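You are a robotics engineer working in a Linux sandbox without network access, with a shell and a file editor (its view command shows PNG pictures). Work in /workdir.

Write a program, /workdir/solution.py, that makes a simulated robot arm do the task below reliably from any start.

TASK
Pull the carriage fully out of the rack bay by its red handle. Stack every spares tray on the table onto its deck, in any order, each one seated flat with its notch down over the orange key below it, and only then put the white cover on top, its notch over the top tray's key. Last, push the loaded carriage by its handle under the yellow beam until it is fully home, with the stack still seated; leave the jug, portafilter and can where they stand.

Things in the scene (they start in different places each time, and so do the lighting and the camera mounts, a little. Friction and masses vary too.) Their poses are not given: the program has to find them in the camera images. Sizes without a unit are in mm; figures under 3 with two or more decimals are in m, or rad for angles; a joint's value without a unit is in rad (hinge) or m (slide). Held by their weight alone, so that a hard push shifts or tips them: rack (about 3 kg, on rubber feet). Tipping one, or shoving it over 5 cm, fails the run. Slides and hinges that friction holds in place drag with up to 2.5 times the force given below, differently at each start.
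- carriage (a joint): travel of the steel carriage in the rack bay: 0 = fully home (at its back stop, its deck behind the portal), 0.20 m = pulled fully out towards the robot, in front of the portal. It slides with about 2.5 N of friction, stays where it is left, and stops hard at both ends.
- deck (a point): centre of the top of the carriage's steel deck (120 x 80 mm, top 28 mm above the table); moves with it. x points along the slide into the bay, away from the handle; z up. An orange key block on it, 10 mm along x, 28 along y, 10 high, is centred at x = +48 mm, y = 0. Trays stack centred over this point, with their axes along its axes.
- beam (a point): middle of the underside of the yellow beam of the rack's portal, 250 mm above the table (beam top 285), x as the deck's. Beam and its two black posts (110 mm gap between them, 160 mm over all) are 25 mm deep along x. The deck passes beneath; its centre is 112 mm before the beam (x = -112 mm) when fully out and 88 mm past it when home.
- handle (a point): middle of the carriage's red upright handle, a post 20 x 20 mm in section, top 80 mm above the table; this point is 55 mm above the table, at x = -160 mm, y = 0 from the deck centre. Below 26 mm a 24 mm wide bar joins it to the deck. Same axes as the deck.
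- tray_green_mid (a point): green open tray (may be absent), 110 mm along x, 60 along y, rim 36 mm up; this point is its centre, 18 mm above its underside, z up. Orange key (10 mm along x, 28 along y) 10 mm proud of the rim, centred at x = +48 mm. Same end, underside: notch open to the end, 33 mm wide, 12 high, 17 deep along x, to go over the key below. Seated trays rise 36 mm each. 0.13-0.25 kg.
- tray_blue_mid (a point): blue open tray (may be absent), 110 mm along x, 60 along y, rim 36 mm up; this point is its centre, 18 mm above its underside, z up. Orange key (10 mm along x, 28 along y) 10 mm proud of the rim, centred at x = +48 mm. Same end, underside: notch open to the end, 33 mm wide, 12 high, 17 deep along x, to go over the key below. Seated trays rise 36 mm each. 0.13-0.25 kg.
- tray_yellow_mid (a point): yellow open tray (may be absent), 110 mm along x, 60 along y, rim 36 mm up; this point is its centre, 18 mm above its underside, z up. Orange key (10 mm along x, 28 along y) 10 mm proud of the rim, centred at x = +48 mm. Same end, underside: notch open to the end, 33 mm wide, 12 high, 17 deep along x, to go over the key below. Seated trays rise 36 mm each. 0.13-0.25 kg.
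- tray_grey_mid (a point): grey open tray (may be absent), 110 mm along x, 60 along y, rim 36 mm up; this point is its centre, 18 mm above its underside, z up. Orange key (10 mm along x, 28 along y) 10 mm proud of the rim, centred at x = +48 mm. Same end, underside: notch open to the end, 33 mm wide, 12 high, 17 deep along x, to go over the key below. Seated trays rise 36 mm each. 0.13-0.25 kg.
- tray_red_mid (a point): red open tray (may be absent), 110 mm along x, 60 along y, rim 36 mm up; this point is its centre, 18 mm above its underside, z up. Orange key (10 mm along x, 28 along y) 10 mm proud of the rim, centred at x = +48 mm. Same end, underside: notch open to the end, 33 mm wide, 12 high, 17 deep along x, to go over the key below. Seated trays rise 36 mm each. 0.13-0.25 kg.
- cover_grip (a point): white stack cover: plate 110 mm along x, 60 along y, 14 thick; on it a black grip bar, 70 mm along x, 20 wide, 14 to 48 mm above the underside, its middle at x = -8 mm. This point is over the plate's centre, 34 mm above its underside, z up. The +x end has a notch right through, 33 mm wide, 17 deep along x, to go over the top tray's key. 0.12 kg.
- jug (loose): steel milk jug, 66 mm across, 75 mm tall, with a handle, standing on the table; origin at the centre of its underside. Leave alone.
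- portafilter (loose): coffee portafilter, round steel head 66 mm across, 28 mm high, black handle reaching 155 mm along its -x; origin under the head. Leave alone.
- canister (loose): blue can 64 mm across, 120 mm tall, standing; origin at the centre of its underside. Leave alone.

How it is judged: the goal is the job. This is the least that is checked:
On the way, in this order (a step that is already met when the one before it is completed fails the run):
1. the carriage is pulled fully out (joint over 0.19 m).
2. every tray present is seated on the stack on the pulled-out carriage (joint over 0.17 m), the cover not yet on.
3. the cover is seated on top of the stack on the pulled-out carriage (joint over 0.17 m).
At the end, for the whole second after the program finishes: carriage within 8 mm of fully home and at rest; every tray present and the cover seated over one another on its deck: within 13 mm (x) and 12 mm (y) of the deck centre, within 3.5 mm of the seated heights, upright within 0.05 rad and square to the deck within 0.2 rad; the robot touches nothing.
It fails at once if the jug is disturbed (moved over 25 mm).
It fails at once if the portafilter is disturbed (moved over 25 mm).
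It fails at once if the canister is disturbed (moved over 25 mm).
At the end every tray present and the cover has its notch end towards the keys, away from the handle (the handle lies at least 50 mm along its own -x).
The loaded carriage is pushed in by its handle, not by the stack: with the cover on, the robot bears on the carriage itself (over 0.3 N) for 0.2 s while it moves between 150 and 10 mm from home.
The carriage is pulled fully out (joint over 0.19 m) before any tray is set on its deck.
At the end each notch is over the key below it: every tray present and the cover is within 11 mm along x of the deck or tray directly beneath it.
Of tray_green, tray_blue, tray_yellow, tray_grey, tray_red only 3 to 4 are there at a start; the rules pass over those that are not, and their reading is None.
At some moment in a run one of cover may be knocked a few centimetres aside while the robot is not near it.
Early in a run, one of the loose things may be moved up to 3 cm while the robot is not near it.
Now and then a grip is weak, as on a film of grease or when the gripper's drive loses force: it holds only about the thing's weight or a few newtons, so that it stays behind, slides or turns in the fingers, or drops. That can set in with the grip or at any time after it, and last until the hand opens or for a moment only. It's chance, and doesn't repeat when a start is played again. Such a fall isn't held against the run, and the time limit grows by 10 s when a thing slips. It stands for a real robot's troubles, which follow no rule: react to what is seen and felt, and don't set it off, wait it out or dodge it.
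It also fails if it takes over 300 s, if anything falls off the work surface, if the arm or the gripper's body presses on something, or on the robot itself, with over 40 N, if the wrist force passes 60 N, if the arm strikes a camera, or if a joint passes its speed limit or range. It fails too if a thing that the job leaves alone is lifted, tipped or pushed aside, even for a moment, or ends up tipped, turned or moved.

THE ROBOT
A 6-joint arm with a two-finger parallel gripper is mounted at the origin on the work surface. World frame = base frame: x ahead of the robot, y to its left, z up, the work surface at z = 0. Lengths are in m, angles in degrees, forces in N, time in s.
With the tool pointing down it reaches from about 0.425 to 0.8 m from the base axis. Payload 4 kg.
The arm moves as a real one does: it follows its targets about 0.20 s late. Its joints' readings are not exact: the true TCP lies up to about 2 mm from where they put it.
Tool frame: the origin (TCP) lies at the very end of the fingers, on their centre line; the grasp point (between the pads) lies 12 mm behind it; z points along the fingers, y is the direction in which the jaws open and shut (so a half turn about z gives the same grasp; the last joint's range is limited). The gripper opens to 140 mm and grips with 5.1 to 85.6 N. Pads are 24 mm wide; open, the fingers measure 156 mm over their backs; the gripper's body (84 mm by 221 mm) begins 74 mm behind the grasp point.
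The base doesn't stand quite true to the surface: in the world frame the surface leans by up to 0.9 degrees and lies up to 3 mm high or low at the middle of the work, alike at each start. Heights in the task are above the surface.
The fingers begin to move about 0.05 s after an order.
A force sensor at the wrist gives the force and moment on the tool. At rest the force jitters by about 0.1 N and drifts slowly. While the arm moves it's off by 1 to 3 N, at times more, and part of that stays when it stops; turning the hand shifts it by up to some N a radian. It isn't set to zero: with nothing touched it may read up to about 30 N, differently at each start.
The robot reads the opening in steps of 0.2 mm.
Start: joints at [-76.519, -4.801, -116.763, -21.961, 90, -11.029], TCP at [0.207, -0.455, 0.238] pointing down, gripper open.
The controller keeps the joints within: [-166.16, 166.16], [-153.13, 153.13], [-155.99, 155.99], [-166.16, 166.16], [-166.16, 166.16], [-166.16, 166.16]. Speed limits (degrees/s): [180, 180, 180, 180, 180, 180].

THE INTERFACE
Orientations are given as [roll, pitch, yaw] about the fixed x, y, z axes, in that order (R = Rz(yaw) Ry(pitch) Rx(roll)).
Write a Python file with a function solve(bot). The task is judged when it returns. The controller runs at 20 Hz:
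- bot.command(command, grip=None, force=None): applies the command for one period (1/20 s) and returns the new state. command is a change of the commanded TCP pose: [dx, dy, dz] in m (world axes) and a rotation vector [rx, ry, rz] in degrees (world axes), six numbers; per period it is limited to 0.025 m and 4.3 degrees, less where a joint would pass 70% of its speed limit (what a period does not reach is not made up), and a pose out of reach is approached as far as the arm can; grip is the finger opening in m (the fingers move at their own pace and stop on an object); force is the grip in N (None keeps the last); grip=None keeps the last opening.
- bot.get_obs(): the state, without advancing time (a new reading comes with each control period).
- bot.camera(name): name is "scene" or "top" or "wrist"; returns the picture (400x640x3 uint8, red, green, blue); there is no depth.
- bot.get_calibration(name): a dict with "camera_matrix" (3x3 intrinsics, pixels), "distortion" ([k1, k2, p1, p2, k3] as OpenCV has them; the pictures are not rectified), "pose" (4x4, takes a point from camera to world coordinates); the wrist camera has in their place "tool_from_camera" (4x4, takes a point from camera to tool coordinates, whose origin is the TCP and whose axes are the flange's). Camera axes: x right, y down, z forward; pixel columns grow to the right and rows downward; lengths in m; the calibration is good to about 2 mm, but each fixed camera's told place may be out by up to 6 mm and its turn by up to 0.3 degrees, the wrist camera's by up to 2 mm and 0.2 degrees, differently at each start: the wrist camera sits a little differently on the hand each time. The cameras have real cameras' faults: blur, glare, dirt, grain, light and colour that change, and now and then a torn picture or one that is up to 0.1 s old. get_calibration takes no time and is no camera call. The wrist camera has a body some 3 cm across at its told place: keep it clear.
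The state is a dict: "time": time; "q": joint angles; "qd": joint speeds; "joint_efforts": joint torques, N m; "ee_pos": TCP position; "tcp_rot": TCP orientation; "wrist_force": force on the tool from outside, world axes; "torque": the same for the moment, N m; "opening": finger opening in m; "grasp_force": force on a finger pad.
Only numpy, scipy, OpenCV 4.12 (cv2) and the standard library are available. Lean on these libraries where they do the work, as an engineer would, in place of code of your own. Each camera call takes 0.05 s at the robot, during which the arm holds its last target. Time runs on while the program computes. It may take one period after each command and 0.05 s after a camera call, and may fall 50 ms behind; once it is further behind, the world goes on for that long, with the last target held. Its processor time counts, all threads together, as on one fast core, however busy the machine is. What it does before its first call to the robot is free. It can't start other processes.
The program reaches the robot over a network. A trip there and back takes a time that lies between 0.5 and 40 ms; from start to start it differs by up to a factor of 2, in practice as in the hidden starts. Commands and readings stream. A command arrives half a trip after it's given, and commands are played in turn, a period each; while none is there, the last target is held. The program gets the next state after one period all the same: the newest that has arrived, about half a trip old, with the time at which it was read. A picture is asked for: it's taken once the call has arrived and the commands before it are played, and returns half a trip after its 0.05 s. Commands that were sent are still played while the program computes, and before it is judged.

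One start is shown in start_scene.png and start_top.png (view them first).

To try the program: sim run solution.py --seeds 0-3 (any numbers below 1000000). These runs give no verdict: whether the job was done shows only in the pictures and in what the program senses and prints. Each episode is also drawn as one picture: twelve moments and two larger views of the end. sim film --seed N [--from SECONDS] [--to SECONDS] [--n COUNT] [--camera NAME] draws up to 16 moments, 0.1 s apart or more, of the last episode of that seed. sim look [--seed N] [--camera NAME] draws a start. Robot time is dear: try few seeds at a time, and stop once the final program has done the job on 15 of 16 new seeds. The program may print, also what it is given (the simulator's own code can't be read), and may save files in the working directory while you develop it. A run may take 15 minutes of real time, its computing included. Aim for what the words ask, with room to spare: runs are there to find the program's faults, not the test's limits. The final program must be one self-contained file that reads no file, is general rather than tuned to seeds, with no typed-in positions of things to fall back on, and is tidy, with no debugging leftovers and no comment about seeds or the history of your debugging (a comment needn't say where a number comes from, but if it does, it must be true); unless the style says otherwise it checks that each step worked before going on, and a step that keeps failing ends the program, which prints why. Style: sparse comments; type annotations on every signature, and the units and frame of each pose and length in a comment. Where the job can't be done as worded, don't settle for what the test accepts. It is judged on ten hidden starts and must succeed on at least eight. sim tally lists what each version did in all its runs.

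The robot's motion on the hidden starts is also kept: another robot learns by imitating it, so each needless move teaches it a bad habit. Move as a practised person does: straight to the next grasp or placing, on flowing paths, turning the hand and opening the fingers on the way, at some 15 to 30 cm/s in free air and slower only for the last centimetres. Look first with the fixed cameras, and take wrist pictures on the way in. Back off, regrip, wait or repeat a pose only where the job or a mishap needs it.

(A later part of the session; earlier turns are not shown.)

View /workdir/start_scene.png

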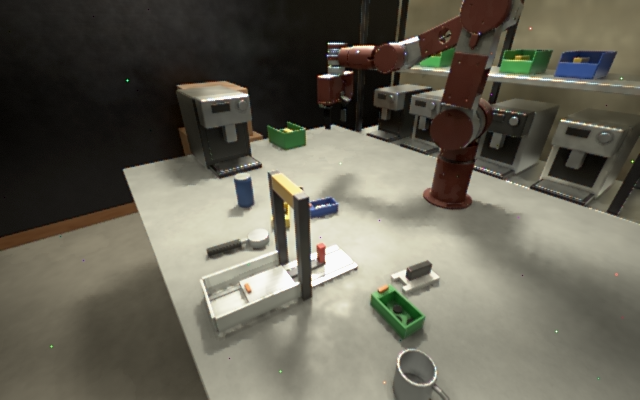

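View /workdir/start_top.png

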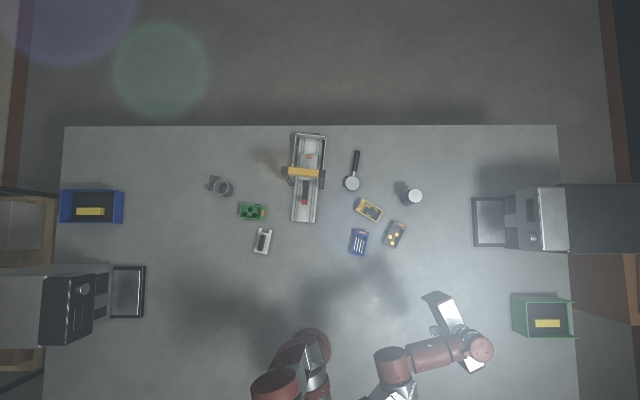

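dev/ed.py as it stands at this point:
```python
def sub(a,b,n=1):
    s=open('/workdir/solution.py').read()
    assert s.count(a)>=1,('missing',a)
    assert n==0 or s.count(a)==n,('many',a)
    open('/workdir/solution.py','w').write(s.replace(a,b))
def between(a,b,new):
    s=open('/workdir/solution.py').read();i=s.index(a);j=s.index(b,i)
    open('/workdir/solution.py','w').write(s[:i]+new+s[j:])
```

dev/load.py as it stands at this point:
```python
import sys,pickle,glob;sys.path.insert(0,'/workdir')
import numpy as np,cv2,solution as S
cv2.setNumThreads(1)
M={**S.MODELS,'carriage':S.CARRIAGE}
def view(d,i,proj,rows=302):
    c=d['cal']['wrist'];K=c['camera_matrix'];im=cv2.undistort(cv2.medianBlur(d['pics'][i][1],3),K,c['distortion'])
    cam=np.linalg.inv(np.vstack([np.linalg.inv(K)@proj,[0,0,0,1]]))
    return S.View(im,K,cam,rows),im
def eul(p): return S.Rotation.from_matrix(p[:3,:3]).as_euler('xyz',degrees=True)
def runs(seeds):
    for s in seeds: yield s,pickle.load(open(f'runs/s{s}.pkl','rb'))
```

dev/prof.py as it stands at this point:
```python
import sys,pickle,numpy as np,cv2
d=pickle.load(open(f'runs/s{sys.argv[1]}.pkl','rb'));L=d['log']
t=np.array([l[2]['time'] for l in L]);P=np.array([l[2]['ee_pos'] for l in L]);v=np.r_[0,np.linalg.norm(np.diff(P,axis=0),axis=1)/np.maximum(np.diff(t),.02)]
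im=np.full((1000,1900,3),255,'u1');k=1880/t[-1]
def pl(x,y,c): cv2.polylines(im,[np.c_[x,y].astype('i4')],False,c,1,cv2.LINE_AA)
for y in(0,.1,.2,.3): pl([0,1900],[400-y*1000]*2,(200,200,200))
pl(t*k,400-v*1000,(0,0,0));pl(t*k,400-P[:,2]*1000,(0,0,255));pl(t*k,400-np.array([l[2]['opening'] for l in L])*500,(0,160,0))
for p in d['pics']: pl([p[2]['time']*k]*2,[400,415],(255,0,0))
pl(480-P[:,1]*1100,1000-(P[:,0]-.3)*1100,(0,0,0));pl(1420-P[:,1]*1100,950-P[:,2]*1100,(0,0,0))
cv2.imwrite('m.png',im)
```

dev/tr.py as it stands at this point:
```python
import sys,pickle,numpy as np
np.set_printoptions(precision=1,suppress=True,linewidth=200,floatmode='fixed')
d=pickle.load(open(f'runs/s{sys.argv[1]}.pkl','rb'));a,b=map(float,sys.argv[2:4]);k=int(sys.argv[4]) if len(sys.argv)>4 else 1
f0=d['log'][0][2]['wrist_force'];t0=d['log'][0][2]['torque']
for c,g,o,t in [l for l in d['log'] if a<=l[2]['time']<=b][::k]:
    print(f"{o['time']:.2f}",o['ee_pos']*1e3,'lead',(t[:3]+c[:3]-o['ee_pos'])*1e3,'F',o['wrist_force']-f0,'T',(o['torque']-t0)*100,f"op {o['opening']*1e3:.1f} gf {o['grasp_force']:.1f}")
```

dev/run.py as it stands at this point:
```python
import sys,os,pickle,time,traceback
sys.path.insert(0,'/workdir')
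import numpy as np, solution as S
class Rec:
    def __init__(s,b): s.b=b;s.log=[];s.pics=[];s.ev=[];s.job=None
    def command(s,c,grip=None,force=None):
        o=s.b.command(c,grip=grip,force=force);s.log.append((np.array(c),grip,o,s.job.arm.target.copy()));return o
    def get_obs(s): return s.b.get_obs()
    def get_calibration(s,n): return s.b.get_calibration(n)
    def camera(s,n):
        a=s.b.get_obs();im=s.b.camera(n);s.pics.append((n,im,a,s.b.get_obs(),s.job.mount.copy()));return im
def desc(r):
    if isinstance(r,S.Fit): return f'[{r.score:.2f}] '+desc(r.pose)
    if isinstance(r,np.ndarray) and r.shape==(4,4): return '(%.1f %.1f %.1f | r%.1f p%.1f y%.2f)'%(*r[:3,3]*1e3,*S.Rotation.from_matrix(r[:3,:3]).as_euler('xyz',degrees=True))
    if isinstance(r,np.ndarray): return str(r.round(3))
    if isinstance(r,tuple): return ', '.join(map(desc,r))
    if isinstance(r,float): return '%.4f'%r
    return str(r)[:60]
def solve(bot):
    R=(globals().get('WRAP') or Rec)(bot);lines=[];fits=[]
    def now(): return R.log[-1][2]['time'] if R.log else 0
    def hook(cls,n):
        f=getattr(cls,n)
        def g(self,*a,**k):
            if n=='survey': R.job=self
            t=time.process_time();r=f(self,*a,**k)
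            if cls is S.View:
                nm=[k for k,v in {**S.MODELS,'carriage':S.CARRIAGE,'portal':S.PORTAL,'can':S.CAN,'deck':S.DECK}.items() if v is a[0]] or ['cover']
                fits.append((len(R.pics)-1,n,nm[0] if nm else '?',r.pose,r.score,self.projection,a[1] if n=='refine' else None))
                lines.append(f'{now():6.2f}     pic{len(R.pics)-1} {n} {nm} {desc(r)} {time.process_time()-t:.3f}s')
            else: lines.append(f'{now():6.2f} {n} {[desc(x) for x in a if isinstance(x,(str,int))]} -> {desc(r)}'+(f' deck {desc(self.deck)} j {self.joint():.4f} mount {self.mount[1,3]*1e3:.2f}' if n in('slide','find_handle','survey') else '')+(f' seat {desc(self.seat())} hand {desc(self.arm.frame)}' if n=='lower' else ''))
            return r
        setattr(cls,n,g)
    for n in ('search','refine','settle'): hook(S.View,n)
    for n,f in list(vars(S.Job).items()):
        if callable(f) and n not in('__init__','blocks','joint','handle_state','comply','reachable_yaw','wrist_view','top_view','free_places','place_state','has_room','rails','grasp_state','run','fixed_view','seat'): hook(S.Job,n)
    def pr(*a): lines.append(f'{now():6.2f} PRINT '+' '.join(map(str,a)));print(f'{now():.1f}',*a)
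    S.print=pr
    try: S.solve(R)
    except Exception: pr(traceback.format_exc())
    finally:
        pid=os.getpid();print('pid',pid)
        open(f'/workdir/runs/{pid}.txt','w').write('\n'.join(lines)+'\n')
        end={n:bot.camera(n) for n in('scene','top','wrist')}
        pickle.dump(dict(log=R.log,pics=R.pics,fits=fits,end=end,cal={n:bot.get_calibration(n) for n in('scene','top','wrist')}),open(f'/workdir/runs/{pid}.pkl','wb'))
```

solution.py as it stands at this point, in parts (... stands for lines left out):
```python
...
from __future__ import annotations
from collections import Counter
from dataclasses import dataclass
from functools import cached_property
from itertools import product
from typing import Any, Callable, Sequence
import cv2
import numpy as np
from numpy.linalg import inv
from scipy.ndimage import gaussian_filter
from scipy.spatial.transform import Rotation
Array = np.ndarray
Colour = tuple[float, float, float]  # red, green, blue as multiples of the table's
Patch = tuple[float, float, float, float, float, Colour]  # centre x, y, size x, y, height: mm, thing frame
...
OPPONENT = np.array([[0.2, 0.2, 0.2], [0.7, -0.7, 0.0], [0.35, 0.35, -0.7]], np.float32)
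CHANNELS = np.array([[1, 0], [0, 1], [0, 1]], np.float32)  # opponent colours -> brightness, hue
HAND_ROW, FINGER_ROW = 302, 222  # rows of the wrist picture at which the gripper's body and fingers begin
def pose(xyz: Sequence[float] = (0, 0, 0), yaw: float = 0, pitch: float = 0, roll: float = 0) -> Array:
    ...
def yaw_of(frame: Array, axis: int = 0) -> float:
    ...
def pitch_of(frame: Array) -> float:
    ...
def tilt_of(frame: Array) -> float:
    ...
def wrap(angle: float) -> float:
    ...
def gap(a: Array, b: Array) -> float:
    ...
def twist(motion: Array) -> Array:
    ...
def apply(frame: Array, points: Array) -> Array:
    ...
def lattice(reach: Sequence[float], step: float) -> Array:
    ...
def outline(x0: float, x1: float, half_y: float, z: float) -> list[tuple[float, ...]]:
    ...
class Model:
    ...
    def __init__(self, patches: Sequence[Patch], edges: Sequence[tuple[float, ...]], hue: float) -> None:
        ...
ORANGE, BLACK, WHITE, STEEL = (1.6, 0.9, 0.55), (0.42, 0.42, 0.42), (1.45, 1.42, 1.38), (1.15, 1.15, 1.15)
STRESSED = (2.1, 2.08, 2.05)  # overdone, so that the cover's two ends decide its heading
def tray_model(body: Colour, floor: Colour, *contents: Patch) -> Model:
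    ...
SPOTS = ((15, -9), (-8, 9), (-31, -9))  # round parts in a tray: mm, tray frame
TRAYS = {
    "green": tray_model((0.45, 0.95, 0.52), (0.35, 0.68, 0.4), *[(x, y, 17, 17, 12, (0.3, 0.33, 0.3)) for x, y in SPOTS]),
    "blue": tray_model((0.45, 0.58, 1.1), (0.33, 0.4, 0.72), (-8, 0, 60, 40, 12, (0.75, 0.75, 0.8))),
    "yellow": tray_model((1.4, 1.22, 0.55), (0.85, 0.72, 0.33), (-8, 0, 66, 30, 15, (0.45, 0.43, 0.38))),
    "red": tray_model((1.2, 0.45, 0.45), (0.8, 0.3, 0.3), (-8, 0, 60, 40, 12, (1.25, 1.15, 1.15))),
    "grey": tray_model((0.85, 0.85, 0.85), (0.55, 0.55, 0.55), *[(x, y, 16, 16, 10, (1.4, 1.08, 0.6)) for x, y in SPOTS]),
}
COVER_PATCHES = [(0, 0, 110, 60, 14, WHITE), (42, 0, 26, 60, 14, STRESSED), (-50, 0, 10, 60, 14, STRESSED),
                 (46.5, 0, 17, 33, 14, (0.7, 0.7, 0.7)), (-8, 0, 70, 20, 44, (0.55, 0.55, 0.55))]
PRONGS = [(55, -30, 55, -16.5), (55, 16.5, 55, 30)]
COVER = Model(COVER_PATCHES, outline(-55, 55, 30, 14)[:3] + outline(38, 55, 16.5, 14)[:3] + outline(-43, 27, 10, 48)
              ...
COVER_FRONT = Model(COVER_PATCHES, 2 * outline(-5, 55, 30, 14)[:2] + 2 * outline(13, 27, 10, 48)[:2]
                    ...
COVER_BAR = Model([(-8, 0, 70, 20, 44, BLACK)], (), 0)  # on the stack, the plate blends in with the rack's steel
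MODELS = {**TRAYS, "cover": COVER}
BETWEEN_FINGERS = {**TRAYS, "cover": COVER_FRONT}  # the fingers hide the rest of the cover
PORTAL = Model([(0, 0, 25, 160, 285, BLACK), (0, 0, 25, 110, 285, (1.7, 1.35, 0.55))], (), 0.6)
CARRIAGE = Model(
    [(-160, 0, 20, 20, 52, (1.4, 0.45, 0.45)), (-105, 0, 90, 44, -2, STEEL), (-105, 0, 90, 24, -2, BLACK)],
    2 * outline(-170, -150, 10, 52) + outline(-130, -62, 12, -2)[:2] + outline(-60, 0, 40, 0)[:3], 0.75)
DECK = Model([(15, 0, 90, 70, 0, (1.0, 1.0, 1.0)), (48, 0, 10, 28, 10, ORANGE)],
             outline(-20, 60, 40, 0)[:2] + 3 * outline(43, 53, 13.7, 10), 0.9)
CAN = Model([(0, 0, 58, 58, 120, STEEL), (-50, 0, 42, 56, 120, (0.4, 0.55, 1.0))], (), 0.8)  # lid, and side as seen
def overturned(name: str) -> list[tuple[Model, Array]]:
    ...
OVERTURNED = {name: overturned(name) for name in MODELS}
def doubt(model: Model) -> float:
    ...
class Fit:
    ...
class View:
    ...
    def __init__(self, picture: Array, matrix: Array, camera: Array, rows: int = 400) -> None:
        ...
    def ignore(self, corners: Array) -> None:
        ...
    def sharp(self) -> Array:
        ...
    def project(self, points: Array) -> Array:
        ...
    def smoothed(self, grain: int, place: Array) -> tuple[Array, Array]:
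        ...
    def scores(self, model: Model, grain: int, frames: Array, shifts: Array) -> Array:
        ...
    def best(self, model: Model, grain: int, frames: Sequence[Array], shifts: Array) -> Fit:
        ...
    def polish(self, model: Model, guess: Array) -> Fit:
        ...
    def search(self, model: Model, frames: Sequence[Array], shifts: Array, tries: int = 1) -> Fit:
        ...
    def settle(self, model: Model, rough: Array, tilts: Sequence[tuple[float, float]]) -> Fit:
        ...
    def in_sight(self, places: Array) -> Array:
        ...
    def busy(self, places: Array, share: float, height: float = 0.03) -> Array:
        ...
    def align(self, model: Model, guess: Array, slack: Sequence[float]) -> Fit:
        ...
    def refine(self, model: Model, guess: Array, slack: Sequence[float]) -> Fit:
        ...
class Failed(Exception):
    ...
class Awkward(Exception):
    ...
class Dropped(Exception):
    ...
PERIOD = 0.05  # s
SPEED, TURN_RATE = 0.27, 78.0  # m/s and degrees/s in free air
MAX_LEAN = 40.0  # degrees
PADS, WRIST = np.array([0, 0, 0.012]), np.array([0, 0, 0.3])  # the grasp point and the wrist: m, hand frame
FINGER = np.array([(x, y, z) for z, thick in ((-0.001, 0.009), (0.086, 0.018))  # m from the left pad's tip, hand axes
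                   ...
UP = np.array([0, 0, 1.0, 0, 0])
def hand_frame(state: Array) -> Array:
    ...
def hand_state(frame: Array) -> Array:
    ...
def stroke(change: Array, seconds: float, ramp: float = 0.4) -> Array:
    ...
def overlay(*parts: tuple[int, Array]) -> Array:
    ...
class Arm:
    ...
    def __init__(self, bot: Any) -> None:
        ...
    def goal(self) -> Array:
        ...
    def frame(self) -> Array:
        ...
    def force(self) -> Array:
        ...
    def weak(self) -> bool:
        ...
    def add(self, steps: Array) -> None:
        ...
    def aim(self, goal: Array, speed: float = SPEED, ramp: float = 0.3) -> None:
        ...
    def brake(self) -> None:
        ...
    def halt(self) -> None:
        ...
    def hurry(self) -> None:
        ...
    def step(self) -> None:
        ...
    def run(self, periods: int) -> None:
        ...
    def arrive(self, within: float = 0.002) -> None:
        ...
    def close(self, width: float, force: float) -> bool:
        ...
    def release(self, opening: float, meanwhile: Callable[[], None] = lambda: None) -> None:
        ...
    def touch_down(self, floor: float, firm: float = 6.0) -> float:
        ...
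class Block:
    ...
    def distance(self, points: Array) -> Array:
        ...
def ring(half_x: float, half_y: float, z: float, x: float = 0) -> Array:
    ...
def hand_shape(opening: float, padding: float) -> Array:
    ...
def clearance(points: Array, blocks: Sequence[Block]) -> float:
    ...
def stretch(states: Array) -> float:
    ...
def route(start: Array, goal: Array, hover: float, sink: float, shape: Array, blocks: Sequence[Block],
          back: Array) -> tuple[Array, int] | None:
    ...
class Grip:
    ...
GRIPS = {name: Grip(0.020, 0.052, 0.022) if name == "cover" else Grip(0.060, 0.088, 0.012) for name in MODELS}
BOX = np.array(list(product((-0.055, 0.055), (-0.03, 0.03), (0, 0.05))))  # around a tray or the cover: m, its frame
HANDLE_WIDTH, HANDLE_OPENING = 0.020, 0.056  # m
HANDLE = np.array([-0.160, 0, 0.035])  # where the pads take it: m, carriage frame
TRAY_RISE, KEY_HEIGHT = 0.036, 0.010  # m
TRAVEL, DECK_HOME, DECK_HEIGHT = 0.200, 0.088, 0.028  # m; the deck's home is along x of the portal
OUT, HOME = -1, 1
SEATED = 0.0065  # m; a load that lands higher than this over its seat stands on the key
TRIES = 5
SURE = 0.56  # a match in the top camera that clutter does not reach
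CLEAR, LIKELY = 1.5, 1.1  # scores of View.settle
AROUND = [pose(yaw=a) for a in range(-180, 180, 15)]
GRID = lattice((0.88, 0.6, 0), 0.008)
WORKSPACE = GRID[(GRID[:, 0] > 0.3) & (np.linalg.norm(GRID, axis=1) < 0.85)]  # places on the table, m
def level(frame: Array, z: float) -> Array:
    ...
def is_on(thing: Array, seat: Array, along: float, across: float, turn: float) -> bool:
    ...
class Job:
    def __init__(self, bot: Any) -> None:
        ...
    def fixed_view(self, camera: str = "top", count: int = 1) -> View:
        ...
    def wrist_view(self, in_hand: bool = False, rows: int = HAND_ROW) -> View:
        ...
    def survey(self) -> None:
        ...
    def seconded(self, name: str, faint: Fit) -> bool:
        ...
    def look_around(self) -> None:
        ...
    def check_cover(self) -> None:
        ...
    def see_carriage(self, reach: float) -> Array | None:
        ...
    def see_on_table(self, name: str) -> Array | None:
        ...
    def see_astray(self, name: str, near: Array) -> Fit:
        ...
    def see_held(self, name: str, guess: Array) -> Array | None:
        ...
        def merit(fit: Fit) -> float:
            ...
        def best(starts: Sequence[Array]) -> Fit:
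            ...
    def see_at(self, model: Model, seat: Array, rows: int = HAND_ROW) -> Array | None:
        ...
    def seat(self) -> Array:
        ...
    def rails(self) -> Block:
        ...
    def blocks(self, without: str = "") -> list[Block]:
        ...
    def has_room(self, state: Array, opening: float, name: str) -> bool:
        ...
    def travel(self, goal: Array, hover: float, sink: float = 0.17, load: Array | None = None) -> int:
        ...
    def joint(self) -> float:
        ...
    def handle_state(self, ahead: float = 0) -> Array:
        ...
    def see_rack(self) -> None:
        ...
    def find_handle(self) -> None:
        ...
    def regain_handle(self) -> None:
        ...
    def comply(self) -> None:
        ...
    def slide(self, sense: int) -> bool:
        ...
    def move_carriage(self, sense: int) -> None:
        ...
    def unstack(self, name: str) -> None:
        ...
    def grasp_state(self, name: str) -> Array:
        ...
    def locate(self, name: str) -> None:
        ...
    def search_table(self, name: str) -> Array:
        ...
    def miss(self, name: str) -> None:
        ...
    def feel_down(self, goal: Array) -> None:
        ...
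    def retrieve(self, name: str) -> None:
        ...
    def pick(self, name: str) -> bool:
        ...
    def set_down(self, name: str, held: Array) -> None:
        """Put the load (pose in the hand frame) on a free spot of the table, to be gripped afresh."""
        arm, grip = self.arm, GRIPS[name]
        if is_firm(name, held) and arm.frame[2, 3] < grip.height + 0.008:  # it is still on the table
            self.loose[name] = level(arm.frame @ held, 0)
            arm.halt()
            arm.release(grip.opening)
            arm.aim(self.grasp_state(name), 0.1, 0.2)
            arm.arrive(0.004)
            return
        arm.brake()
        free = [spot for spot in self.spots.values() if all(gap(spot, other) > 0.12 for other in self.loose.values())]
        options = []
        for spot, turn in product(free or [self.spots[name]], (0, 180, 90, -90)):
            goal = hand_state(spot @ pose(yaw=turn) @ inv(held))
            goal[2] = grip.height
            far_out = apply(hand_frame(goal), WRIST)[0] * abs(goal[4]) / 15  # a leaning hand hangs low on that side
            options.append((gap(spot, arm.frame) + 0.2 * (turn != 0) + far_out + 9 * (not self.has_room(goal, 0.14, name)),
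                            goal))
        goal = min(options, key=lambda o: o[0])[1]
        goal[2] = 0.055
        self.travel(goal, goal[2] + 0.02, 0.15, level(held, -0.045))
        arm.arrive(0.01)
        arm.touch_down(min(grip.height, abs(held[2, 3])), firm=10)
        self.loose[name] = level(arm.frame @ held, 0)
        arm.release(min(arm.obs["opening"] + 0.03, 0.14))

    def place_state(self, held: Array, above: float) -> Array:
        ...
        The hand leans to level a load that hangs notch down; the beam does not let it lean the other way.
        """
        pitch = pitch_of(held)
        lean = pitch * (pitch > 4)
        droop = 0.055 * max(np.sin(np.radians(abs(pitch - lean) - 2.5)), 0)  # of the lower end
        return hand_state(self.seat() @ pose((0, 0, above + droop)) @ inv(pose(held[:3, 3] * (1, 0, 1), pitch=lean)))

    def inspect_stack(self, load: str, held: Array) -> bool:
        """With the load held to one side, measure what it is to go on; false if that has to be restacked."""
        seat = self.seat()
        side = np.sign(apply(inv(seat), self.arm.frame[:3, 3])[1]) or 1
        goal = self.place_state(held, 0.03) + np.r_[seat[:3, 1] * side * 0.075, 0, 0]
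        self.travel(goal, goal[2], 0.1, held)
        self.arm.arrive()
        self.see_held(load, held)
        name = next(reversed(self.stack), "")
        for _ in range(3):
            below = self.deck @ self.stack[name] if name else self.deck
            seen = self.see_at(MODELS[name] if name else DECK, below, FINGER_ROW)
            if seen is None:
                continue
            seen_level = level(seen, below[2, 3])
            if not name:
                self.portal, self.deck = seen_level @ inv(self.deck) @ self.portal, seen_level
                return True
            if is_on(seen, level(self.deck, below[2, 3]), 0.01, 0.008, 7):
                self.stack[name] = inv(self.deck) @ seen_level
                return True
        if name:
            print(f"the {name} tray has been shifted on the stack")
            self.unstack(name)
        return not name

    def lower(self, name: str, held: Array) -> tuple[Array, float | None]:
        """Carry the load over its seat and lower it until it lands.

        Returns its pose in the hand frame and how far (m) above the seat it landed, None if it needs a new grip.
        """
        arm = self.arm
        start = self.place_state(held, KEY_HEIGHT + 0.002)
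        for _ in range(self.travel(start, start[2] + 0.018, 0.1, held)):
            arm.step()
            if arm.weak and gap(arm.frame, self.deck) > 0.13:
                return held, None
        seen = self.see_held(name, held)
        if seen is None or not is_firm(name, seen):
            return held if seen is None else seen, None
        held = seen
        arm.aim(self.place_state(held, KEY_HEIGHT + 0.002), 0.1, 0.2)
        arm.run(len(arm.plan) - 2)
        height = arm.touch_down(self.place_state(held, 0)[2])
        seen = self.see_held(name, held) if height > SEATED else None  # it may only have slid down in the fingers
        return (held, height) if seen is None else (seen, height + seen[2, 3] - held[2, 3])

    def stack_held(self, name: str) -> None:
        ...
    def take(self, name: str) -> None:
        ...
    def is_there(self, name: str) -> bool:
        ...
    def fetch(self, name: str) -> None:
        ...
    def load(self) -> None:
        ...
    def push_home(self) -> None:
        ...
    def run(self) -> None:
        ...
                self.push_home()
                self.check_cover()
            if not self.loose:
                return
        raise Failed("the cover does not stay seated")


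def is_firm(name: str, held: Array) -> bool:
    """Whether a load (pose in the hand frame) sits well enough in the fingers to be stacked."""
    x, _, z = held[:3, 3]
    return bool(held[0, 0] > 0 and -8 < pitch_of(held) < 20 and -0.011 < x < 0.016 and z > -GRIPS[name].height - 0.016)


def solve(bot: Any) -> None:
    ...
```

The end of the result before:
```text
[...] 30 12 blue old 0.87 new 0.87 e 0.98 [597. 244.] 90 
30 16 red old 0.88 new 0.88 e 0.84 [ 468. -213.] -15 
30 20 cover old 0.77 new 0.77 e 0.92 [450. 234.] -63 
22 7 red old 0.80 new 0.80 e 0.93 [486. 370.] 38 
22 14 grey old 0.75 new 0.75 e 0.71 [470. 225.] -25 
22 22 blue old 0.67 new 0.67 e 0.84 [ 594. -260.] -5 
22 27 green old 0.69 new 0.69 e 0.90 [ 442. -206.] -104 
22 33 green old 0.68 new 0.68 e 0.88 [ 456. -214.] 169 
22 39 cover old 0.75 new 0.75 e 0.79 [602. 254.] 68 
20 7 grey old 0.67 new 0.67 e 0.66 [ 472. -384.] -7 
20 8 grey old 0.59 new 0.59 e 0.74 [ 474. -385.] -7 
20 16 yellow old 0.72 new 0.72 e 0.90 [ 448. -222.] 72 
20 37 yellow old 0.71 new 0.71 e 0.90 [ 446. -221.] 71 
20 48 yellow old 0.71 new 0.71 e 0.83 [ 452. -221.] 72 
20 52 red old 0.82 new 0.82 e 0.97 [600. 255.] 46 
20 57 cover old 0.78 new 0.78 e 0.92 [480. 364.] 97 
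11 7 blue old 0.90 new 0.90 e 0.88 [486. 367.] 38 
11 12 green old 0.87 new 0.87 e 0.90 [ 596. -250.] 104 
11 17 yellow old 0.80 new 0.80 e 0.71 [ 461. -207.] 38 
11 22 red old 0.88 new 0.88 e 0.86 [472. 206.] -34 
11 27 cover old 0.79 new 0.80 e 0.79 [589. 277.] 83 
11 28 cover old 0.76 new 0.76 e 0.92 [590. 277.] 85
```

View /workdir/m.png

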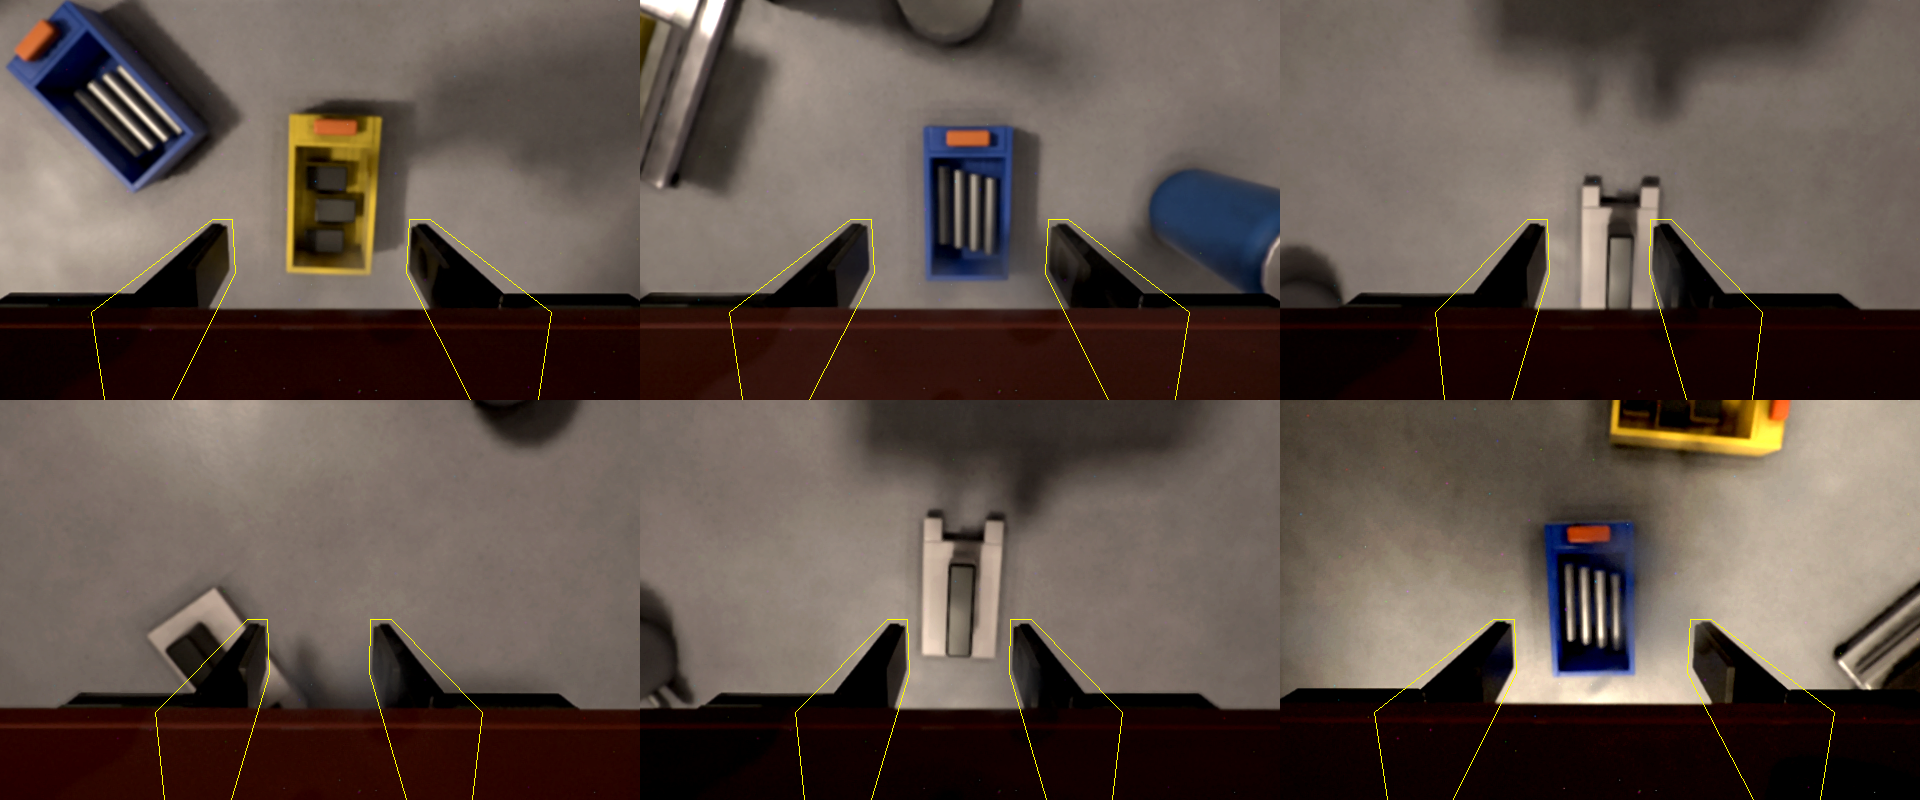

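```bash
cd /workdir && cat > dev/e15.py <<'E'
import sys;sys.path.insert(0,'dev')
from ed import *
between('def is_firm(','def solve(','')
sub("is_firm(name,","self.can_stack(name,",0)
sub('''    def inspect_stack(''','''    def can_stack(self, name: str, held: Array) -> bool:
        """Whether a load (pose in the hand frame) sits in the fingers so that it can be put on its seat."""
        x, _, z = held[:3, 3]
        return (held[0, 0] > 0 and -8 < pitch_of(held) < 20 and -0.026 < x < 0.016 and z > -GRIPS[name].height - 0.016
                and all(self.has_room(self.place_state(held, above), 0.09, name) for above in (0, 0.04)))

    def inspect_stack(''')
E
python3 dev/e15.py && sed -i "s/'has_room',/'has_room','can_stack',/" dev/run.py && python3 - <<'E'
import sys;sys.path.insert(0,'dev')
from load import *
class J(S.Job):
    def __init__(s): pass
for yaw in(-9,0,9):
  for n in range(5):
    j=J();j.deck=S.pose((.6,0,.028),yaw);j.portal=j.deck@S.pose((.112,0,-.028));j.can=S.pose((.66,-.46,0));j.loose={};j.stack={str(k):S.pose((-.002,0,.036*k)) for k in range(n)}
    print(yaw,n,[''.join(str(int(j.can_stack(nm,S.pose((x/1e3,0,-S.GRIPS[nm].height-dz),pitch=p)))) for x in(-20,-16,-12,-8,-4,0,8,15)) for nm in('red','cover') for p,dz in((0,0),(0,.012),(12,0))])
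E
```

```text
-9 0 ['00111111', '00111111', '11111111', '00111111', '00111111', '11111111']
-9 1 ['00111111', '00111111', '11111111', '00111111', '00111111', '11111111']
-9 2 ['00111111', '11111111', '11111111', '00111111', '11111111', '11111111']
-9 3 ['11111111', '11111111', '11111111', '11111111', '11111111', '11111111']
-9 4 ['11111111', '11111111', '11111111', '11111111', '11111111', '11111111']
0 0 ['00111111', '00111111', '11111111', '00111111', '00111111', '11111111']
0 1 ['00111111', '00111111', '11111111', '00111111', '00111111', '11111111']
0 2 ['00111111', '11111111', '11111111', '00111111', '11111111', '11111111']
0 3 ['11111111', '11111111', '11111111', '11111111', '11111111', '11111111']
0 4 ['11111111', '11111111', '11111111', '11111111', '11111111', '11111111']
9 0 ['00111111', '00111111', '11111111', '00111111', '00111111', '11111111']
9 1 ['00111111', '00111111', '11111111', '00111111', '00111111', '11111111']
9 2 ['00111111', '11111111', '11111111', '00111111', '11111111', '11111111']
9 3 ['11111111', '11111111', '11111111', '11111111', '11111111', '11111111']
9 4 ['11111111', '11111111', '11111111', '11111111', '11111111', '11111111']
```

```bash
cd /workdir && python3 - <<'E'
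import sys;sys.path.insert(0,'dev')
from load import *
for s,d in runs([30,31,32,33,3,1]):
    F=np.array([l[2]['wrist_force'] for l in d['log']]);t=np.array([l[2]['time'] for l in d['log']]);F-=np.median(F[:10],0);n=np.linalg.norm(F,axis=1)
    o=[];k=n.copy()
    for _ in range(6):
        i=k.argmax();o.append('%.1f:%s'%(t[i],F[i].round(0)));k[abs(t-t[i])<1]=0
    print(s,' '.join(o))
E
python3 dev/prof.py 31
```

View /workdir/m.png

```text
30 39.9:[-21.  -0.   9.] 6.8:[12.  0. -4.] 5.5:[ 5. -3. -5.] 34.6:[-2.  0.  7.] 28.8:[-2.  0.  7.] 37.5:[-4.  1.  5.]
31 43.4:[-20.   1.   7.] 6.8:[11.  0. -5.] 41.1:[-6.  1.  7.] 42.3:[-6.  1.  5.] 13.6:[-2.  1.  6.] 25.7:[-2.  1.  6.]
32 49.5:[-30.   2.  22.] 7.1:[ 11.  -1. -10.] 47.0:[-6.  1.  8.] 5.5:[ 7. -0. -7.] 48.5:[-6.  1.  6.] 13.8:[-2.  0.  6.]
33 38.5:[-20.   2.  15.] 6.9:[11. -1. -5.] 36.1:[-6.  1.  7.] 37.5:[-6.  1.  5.] 5.9:[ 6. -2. -5.] 14.4:[-1.  0.  8.]
3 43.4:[-28.   2.  20.] 7.3:[10. -0. -9.] 41.0:[-8.  2.  9.] 5.5:[ 8. -1. -7.] 42.4:[-8.  2.  6.] 20.3:[-3.  1.  8.]
1 44.6:[-29.   1.  22.] 7.4:[10.  1. -9.] 42.2:[-7.  2.  9.] 5.7:[ 8. -1. -6.] 43.6:[-7.  1.  6.] 52.8:[ 9.  2. -2.]
```

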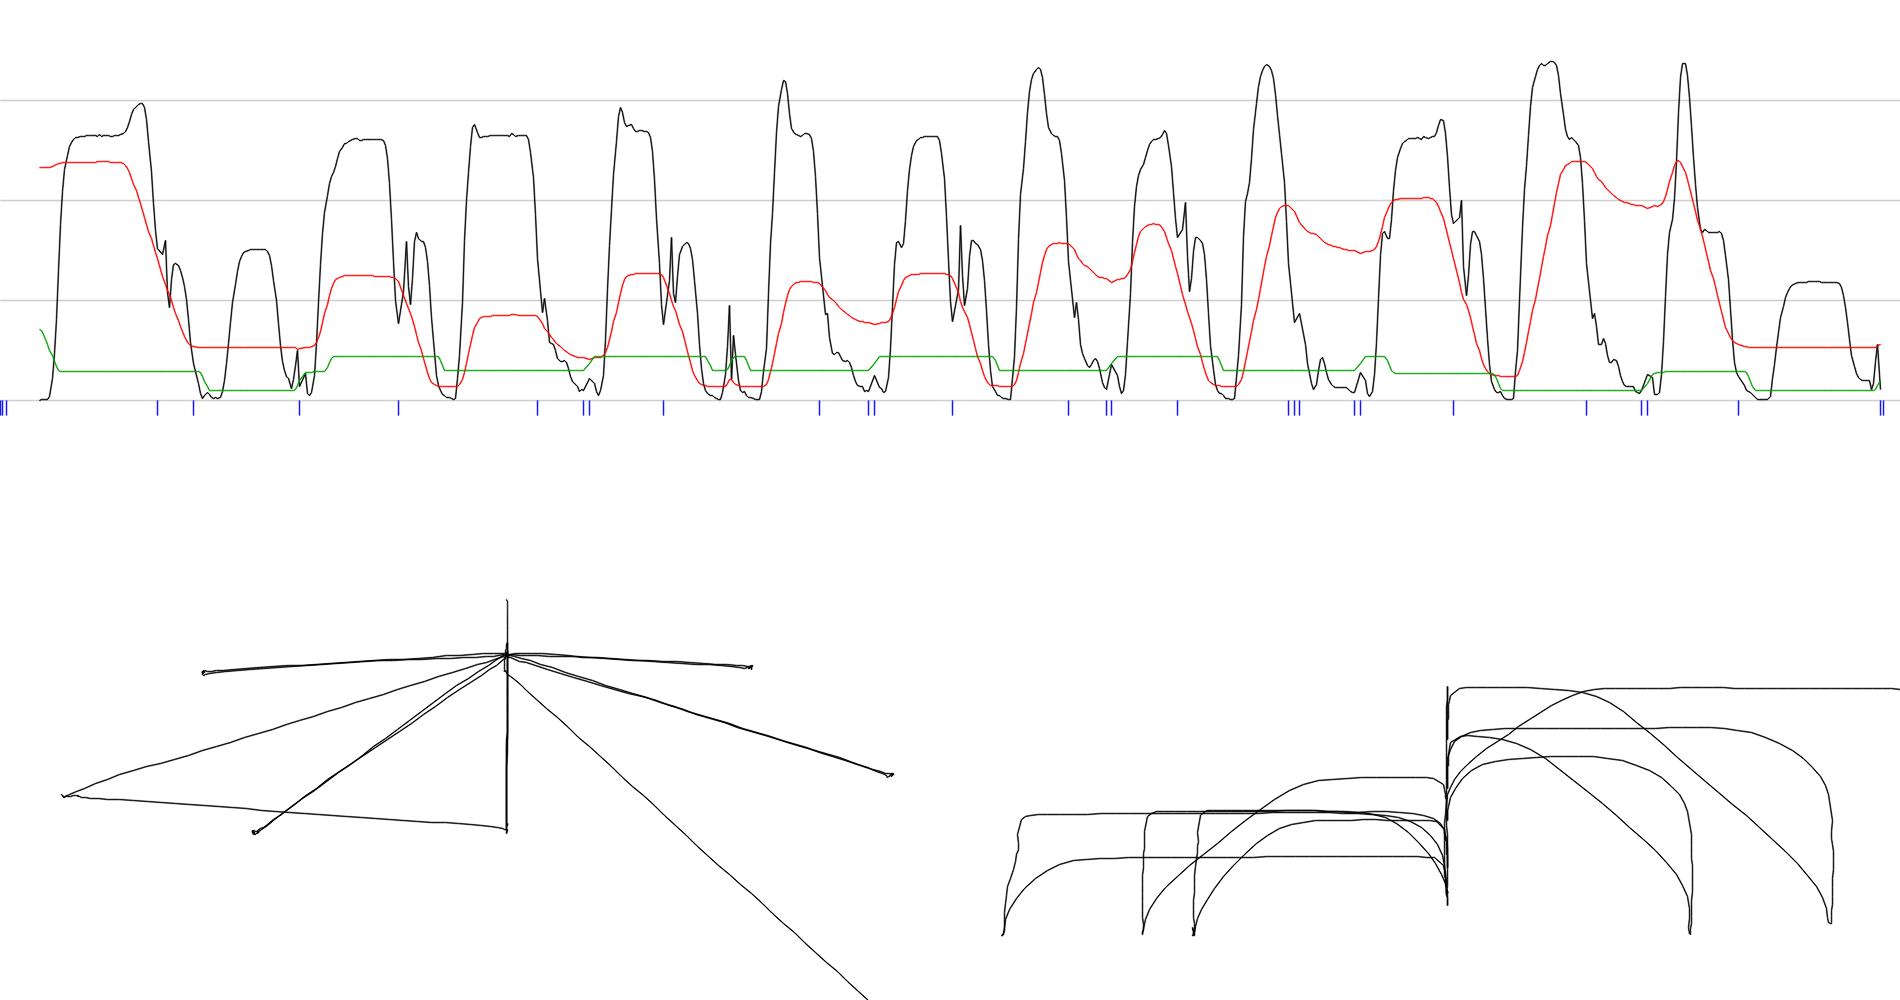

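```bash
cd /workdir && python3 dev/tr.py 32 48.2 49.7;  python3 dev/tr.py 31 42.9 43.7; python3 dev/tr.py 32 6.6 7.4; grep -h "slide" runs/s3[0-3].txt
```

```text
48.23 [555.7   7.3  52.0] lead [28.4 -1.0  2.2] F [-6.2  1.1  4.9] T [ 25.6 185.6 -19.2] op 19.8 gf 25.0
48.27 [561.6   7.0  52.0] lead [28.4 -1.0  2.2] F [-6.2  1.1  5.0] T [ 24.6 179.5 -19.4] op 19.8 gf 25.0
48.33 [567.5   6.7  52.0] lead [28.4 -1.0  2.2] F [-6.8  0.9  5.3] T [ 24.7 177.3 -19.3] op 19.8 gf 25.0
48.38 [573.4   6.4  52.0] lead [28.4 -1.0  2.3] F [-5.9  0.8  5.2] T [ 22.6 165.1 -17.4] op 19.8 gf 25.0
48.42 [579.3   6.1  52.0] lead [28.3 -1.0  2.3] F [-5.7  1.5  5.5] T [ 23.5 165.4 -19.1] op 19.8 gf 25.0
48.48 [585.2   5.8  52.0] lead [28.2 -1.0  2.3] F [-6.2  1.1  6.1] T [ 26.5 181.2 -18.3] op 19.8 gf 25.0
48.52 [591.1   5.5  52.0] lead [27.8 -1.0  2.4] F [-6.9  1.0  5.8] T [ 27.4 185.8 -18.1] op 19.8 gf 25.0
48.58 [596.9   5.2  52.0] lead [26.8 -0.9  2.5] F [-6.1  1.6  6.0] T [ 27.2 183.8 -18.0] op 19.8 gf 25.0
48.62 [602.8   4.9  52.0] lead [25.0 -0.8  2.5] F [-6.5  1.6  5.8] T [ 27.5 179.8 -17.8] op 19.8 gf 25.0
48.67 [608.4   4.7  52.0] lead [22.3 -0.6  2.5] F [-6.4  1.0  5.7] T [ 27.3 173.1 -18.1] op 19.8 gf 25.0
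48.73 [613.7   4.4  52.0] lead [18.9 -0.5  2.6] F [-5.5  0.8  5.7] T [ 24.9 157.5 -17.9] op 19.8 gf 25.0
48.77 [618.4   4.1  52.0] lead [15.1 -0.3  2.6] F [-5.5  0.9  6.0] T [ 25.6 162.9 -17.1] op 19.8 gf 25.0
48.83 [622.4   3.9  52.1] lead [11.9 -0.2  2.6] F [-5.0  1.2  5.6] T [ 23.9 145.9 -18.6] op 19.8 gf 25.0
48.88 [625.6   3.8  52.1] lead [ 9.4 -0.0  2.6] F [-4.8  1.0  5.8] T [ 25.3 154.1 -19.0] op 19.8 gf 25.0
48.92 [628.0   3.7  52.1] lead [7.8 0.0 2.6] F [-4.9  0.7  6.2] T [ 24.6 153.1 -16.7] op 19.8 gf 25.0
48.98 [629.8   3.6  52.1] lead [6.8 0.1 2.7] F [-4.9  0.9  6.0] T [ 24.5 149.4 -19.0] op 19.8 gf 25.0
49.02 [631.2   3.5  52.1] lead [6.2 0.1 2.7] F [-5.4  1.2  5.9] T [ 24.9 158.1 -18.1] op 19.8 gf 25.0
49.08 [632.3   3.4  52.1] lead [5.8 0.1 2.7] F [-5.4  0.9  5.9] T [ 24.6 157.5 -19.0] op 19.8 gf 25.0
49.12 [633.3   3.4  52.1] lead [5.6 0.1 2.7] F [-5.6  1.1  6.1] T [ 24.2 156.4 -18.2] op 19.8 gf 25.0
49.17 [634.2   3.3  52.1] lead [5.5 0.1 2.7] F [-5.9  0.7  5.7] T [ 24.2 157.7 -17.7] op 19.8 gf 25.0
49.23 [635.0   3.3  52.1] lead [5.4 0.1 2.7] F [-5.8  0.7  5.8] T [ 24.6 158.2 -18.6] op 19.8 gf 25.0
49.27 [635.8   3.3  52.1] lead [5.3 0.1 2.7] F [-5.8  1.0  5.8] T [ 25.3 162.2 -17.4] op 19.8 gf 25.0
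49.33 [636.6   3.2  52.1] lead [5.3 0.1 2.8] F [-5.2  0.8  5.7] T [ 24.6 158.7 -18.1] op 19.8 gf 25.0
49.38 [637.3   3.2  52.1] lead [5.3 0.1 2.7] F [-5.5  1.0  5.4] T [ 24.5 157.4 -17.9] op 19.8 gf 25.0
49.42 [637.9   3.1  52.0] lead [5.5 0.1 2.8] F [-15.2   2.0  12.5] T [ 46.9 327.7 -15.4] op 19.8 gf 25.0
49.48 [638.0   3.2  52.0] lead [-0.1 -0.0  0.1] F [-30.0   1.9  22.4] T [ 46.5 584.9 -19.2] op 19.8 gf 25.0
49.52 [639.0   3.4  52.0] lead [-1.1 -0.3 -0.0] F [-0.9  0.6  1.0] T [ 16.1  30.7 -13.9] op 20.7 gf 0.0
49.58 [639.8   3.0  52.0] lead [-1.9  0.1  0.0] F [ 0.3 -0.2  0.8] T [ 14.3  20.9 -14.5] op 27.5 gf 0.0
49.62 [639.4   3.2  51.4] lead [-1.5 -0.1  0.7] F [ 1.5  0.2 -0.1] T [ 20.2  12.2 -12.6] op 37.1 gf 0.0
42.94 [647.6 -25.1  52.2] lead [8.7 0.4 2.3] F [-3.6  0.6  2.9] T [  1.3 134.2 -11.5] op 19.8 gf 25.0
42.99 [649.8 -25.1  52.2] lead [7.2 0.4 2.2] F [-4.0  0.5  2.2] T [ -4.0 140.2 -13.0] op 19.8 gf 25.0
43.04 [651.5 -25.1  52.2] lead [6.3 0.4 2.0] F [-4.6  0.2  0.9] T [ -7.7 153.9 -14.5] op 19.8 gf 25.0
43.09 [652.8 -25.1  52.3] lead [5.8 0.3 1.8] F [-4.9 -0.1 -0.0] T [-11.3 166.8 -15.2] op 19.8 gf 25.0
43.14 [653.9 -25.1  52.3] lead [5.4 0.3 1.6] F [-4.7 -0.4 -1.3] T [-15.7 170.6 -16.0] op 19.8 gf 25.0
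43.19 [654.9 -25.1  52.3] lead [5.1 0.2 1.3] F [-4.6 -0.8 -2.2] T [-20.2 174.7 -16.5] op 19.8 gf 25.0
43.24 [655.9 -25.1  52.3] lead [4.9 0.1 1.0] F [-4.7 -0.5 -3.2] T [-24.1 178.5 -16.2] op 19.8 gf 25.0
43.29 [656.9 -25.1  52.3] lead [4.7 0.1 0.7] F [-4.8 -0.6 -3.3] T [-26.8 181.9 -17.2] op 19.8 gf 25.0
43.34 [657.9 -25.1  52.3] lead [4.4 0.1 0.4] F [-4.7 -1.0 -3.8] T [-29.8 176.1 -18.7] op 19.8 gf 25.0
43.39 [658.9 -25.1  52.3] lead [ 4.2 -0.0  0.1] F [-4.9 -0.8 -3.6] T [-27.9 188.1 -20.1] op 19.8 gf 25.0
43.44 [659.4 -25.2  52.2] lead [ 4.4 -0.0 -0.0] F [-20.1   0.5   7.0] T [  7.2 448.1 -12.7] op 19.8 gf 25.0
43.49 [660.3 -25.1  52.3] lead [-0.8 -0.0 -0.0] F [-17.1  -0.3   5.7] T [-14.7 395.5 -17.7] op 19.8 gf 25.0
43.54 [662.0 -24.6  52.8] lead [-2.6 -0.6 -0.6] F [-0.7  1.3 -1.0] T [13.4 40.5 -5.2] op 21.5 gf 0.0
43.59 [663.8 -24.5  55.0] lead [-4.4 -0.7 -2.7] F [-0.7  0.0  1.2] T [ 1.9 38.8 -7.8] op 28.8 gf 0.0
43.64 [664.0 -24.4  55.5] lead [-4.6 -0.7 -3.2] F [0.5 0.4 1.3] T [ 1.2 29.7 -8.3] op 38.8 gf 0.0
6.63 [442.2  13.1  52.4] lead [-9.1  0.1 -2.9] F [ 6.3 -0.9 -4.9] T [ -27.4 -157.3  -17.4] op 20.0 gf 25.0
6.68 [440.5  13.2  52.4] lead [-8.2  0.1 -2.8] F [ 6.0 -0.7 -5.0] T [ -25.6 -157.0  -18.6] op 20.0 gf 25.0
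6.73 [439.3  13.2  52.4] lead [-7.7  0.1 -2.8] F [ 5.8 -0.5 -4.4] T [ -24.0 -154.8  -16.1] op 20.0 gf 25.0
6.78 [438.2  13.3  52.4] lead [-7.3  0.1 -2.8] F [ 6.4 -0.6 -5.1] T [ -24.4 -161.2  -16.1] op 20.0 gf 25.0
6.83 [437.2  13.3  52.4] lead [-7.1  0.1 -2.8] F [ 6.3 -0.5 -4.8] T [ -24.3 -162.5  -18.3] op 20.0 gf 25.0
6.88 [436.3  13.4  52.4] lead [-7.0  0.1 -2.7] F [ 6.5 -0.4 -5.0] T [ -23.4 -160.8  -19.6] op 20.0 gf 25.0
6.93 [435.4  13.4  52.4] lead [-6.9  0.1 -2.7] F [ 6.4 -0.8 -4.9] T [ -24.3 -162.5  -16.7] op 20.0 gf 25.0
6.98 [434.6  13.5  52.5] lead [-6.8  0.1 -2.7] F [ 6.2 -0.5 -5.2] T [ -23.6 -160.8  -16.8] op 20.0 gf 25.0
7.03 [433.8  13.5  52.5] lead [-6.8  0.1 -2.7] F [ 6.1 -0.4 -5.0] T [ -24.1 -156.6  -17.6] op 20.0 gf 25.0
7.08 [433.1  13.6  52.5] lead [-6.8  0.1 -2.7] F [ 9.8 -1.1 -8.4] T [ -37.0 -235.1  -13.3] op 20.0 gf 25.0
7.13 [432.5  13.7  52.5] lead [ 0.6 -0.1 -0.0] F [10.5 -0.7 -9.5] T [ -24.9 -238.2  -13.6] op 20.0 gf 25.0
7.18 [431.5  13.8  52.4] lead [ 1.6 -0.2  0.1] F [1.7 0.2 0.4] T [ 15.4 -12.4 -13.2] op 20.7 gf 0.0
7.23 [430.2  14.2  51.7] lead [ 2.9 -0.6  0.8] F [-0.2  0.9 -0.7] T [ 22.2   3.7 -12.8] op 27.5 gf 0.0
7.28 [430.6  13.8  51.9] lead [ 2.4 -0.3  0.6] F [-0.1 -0.1 -0.1] T [ 11.4   0.0 -14.0] op 37.1 gf 0.0
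  6.97 slide ['-1'] -> True deck (593.3 -3.0 28.0 | r0.0 p0.0 y1.76) j 0.2000 mount 0.36
 40.00 slide ['1'] -> True deck (793.6 3.0 28.0 | r0.0 p0.0 y1.75) j 0.0000 mount -0.22
  6.96 slide ['-1'] -> True deck (614.2 -24.9 28.0 | r0.0 p0.0 y-0.30) j 0.2000 mount 0.36
 43.64 slide ['1'] -> True deck (814.9 -26.0 28.0 | r0.0 p0.0 y-0.30) j 0.0000 mount 1.31
  7.28 slide ['-1'] -> True deck (593.0 5.4 28.0 | r0.0 p0.0 y-2.90) j 0.2000 mount 0.36
 49.62 slide ['1'] -> True deck (790.9 -4.6 28.0 | r0.0 p0.0 y-2.91) j 0.0000 mount -0.34
  7.12 slide ['-1'] -> True deck (600.8 5.4 28.0 | r0.0 p0.0 y-4.12) j 0.2000 mount 0.36
 38.71 slide ['1'] -> True deck (799.3 -9.0 28.0 | r0.0 p0.0 y-4.13) j -0.0000 mount -0.04
```

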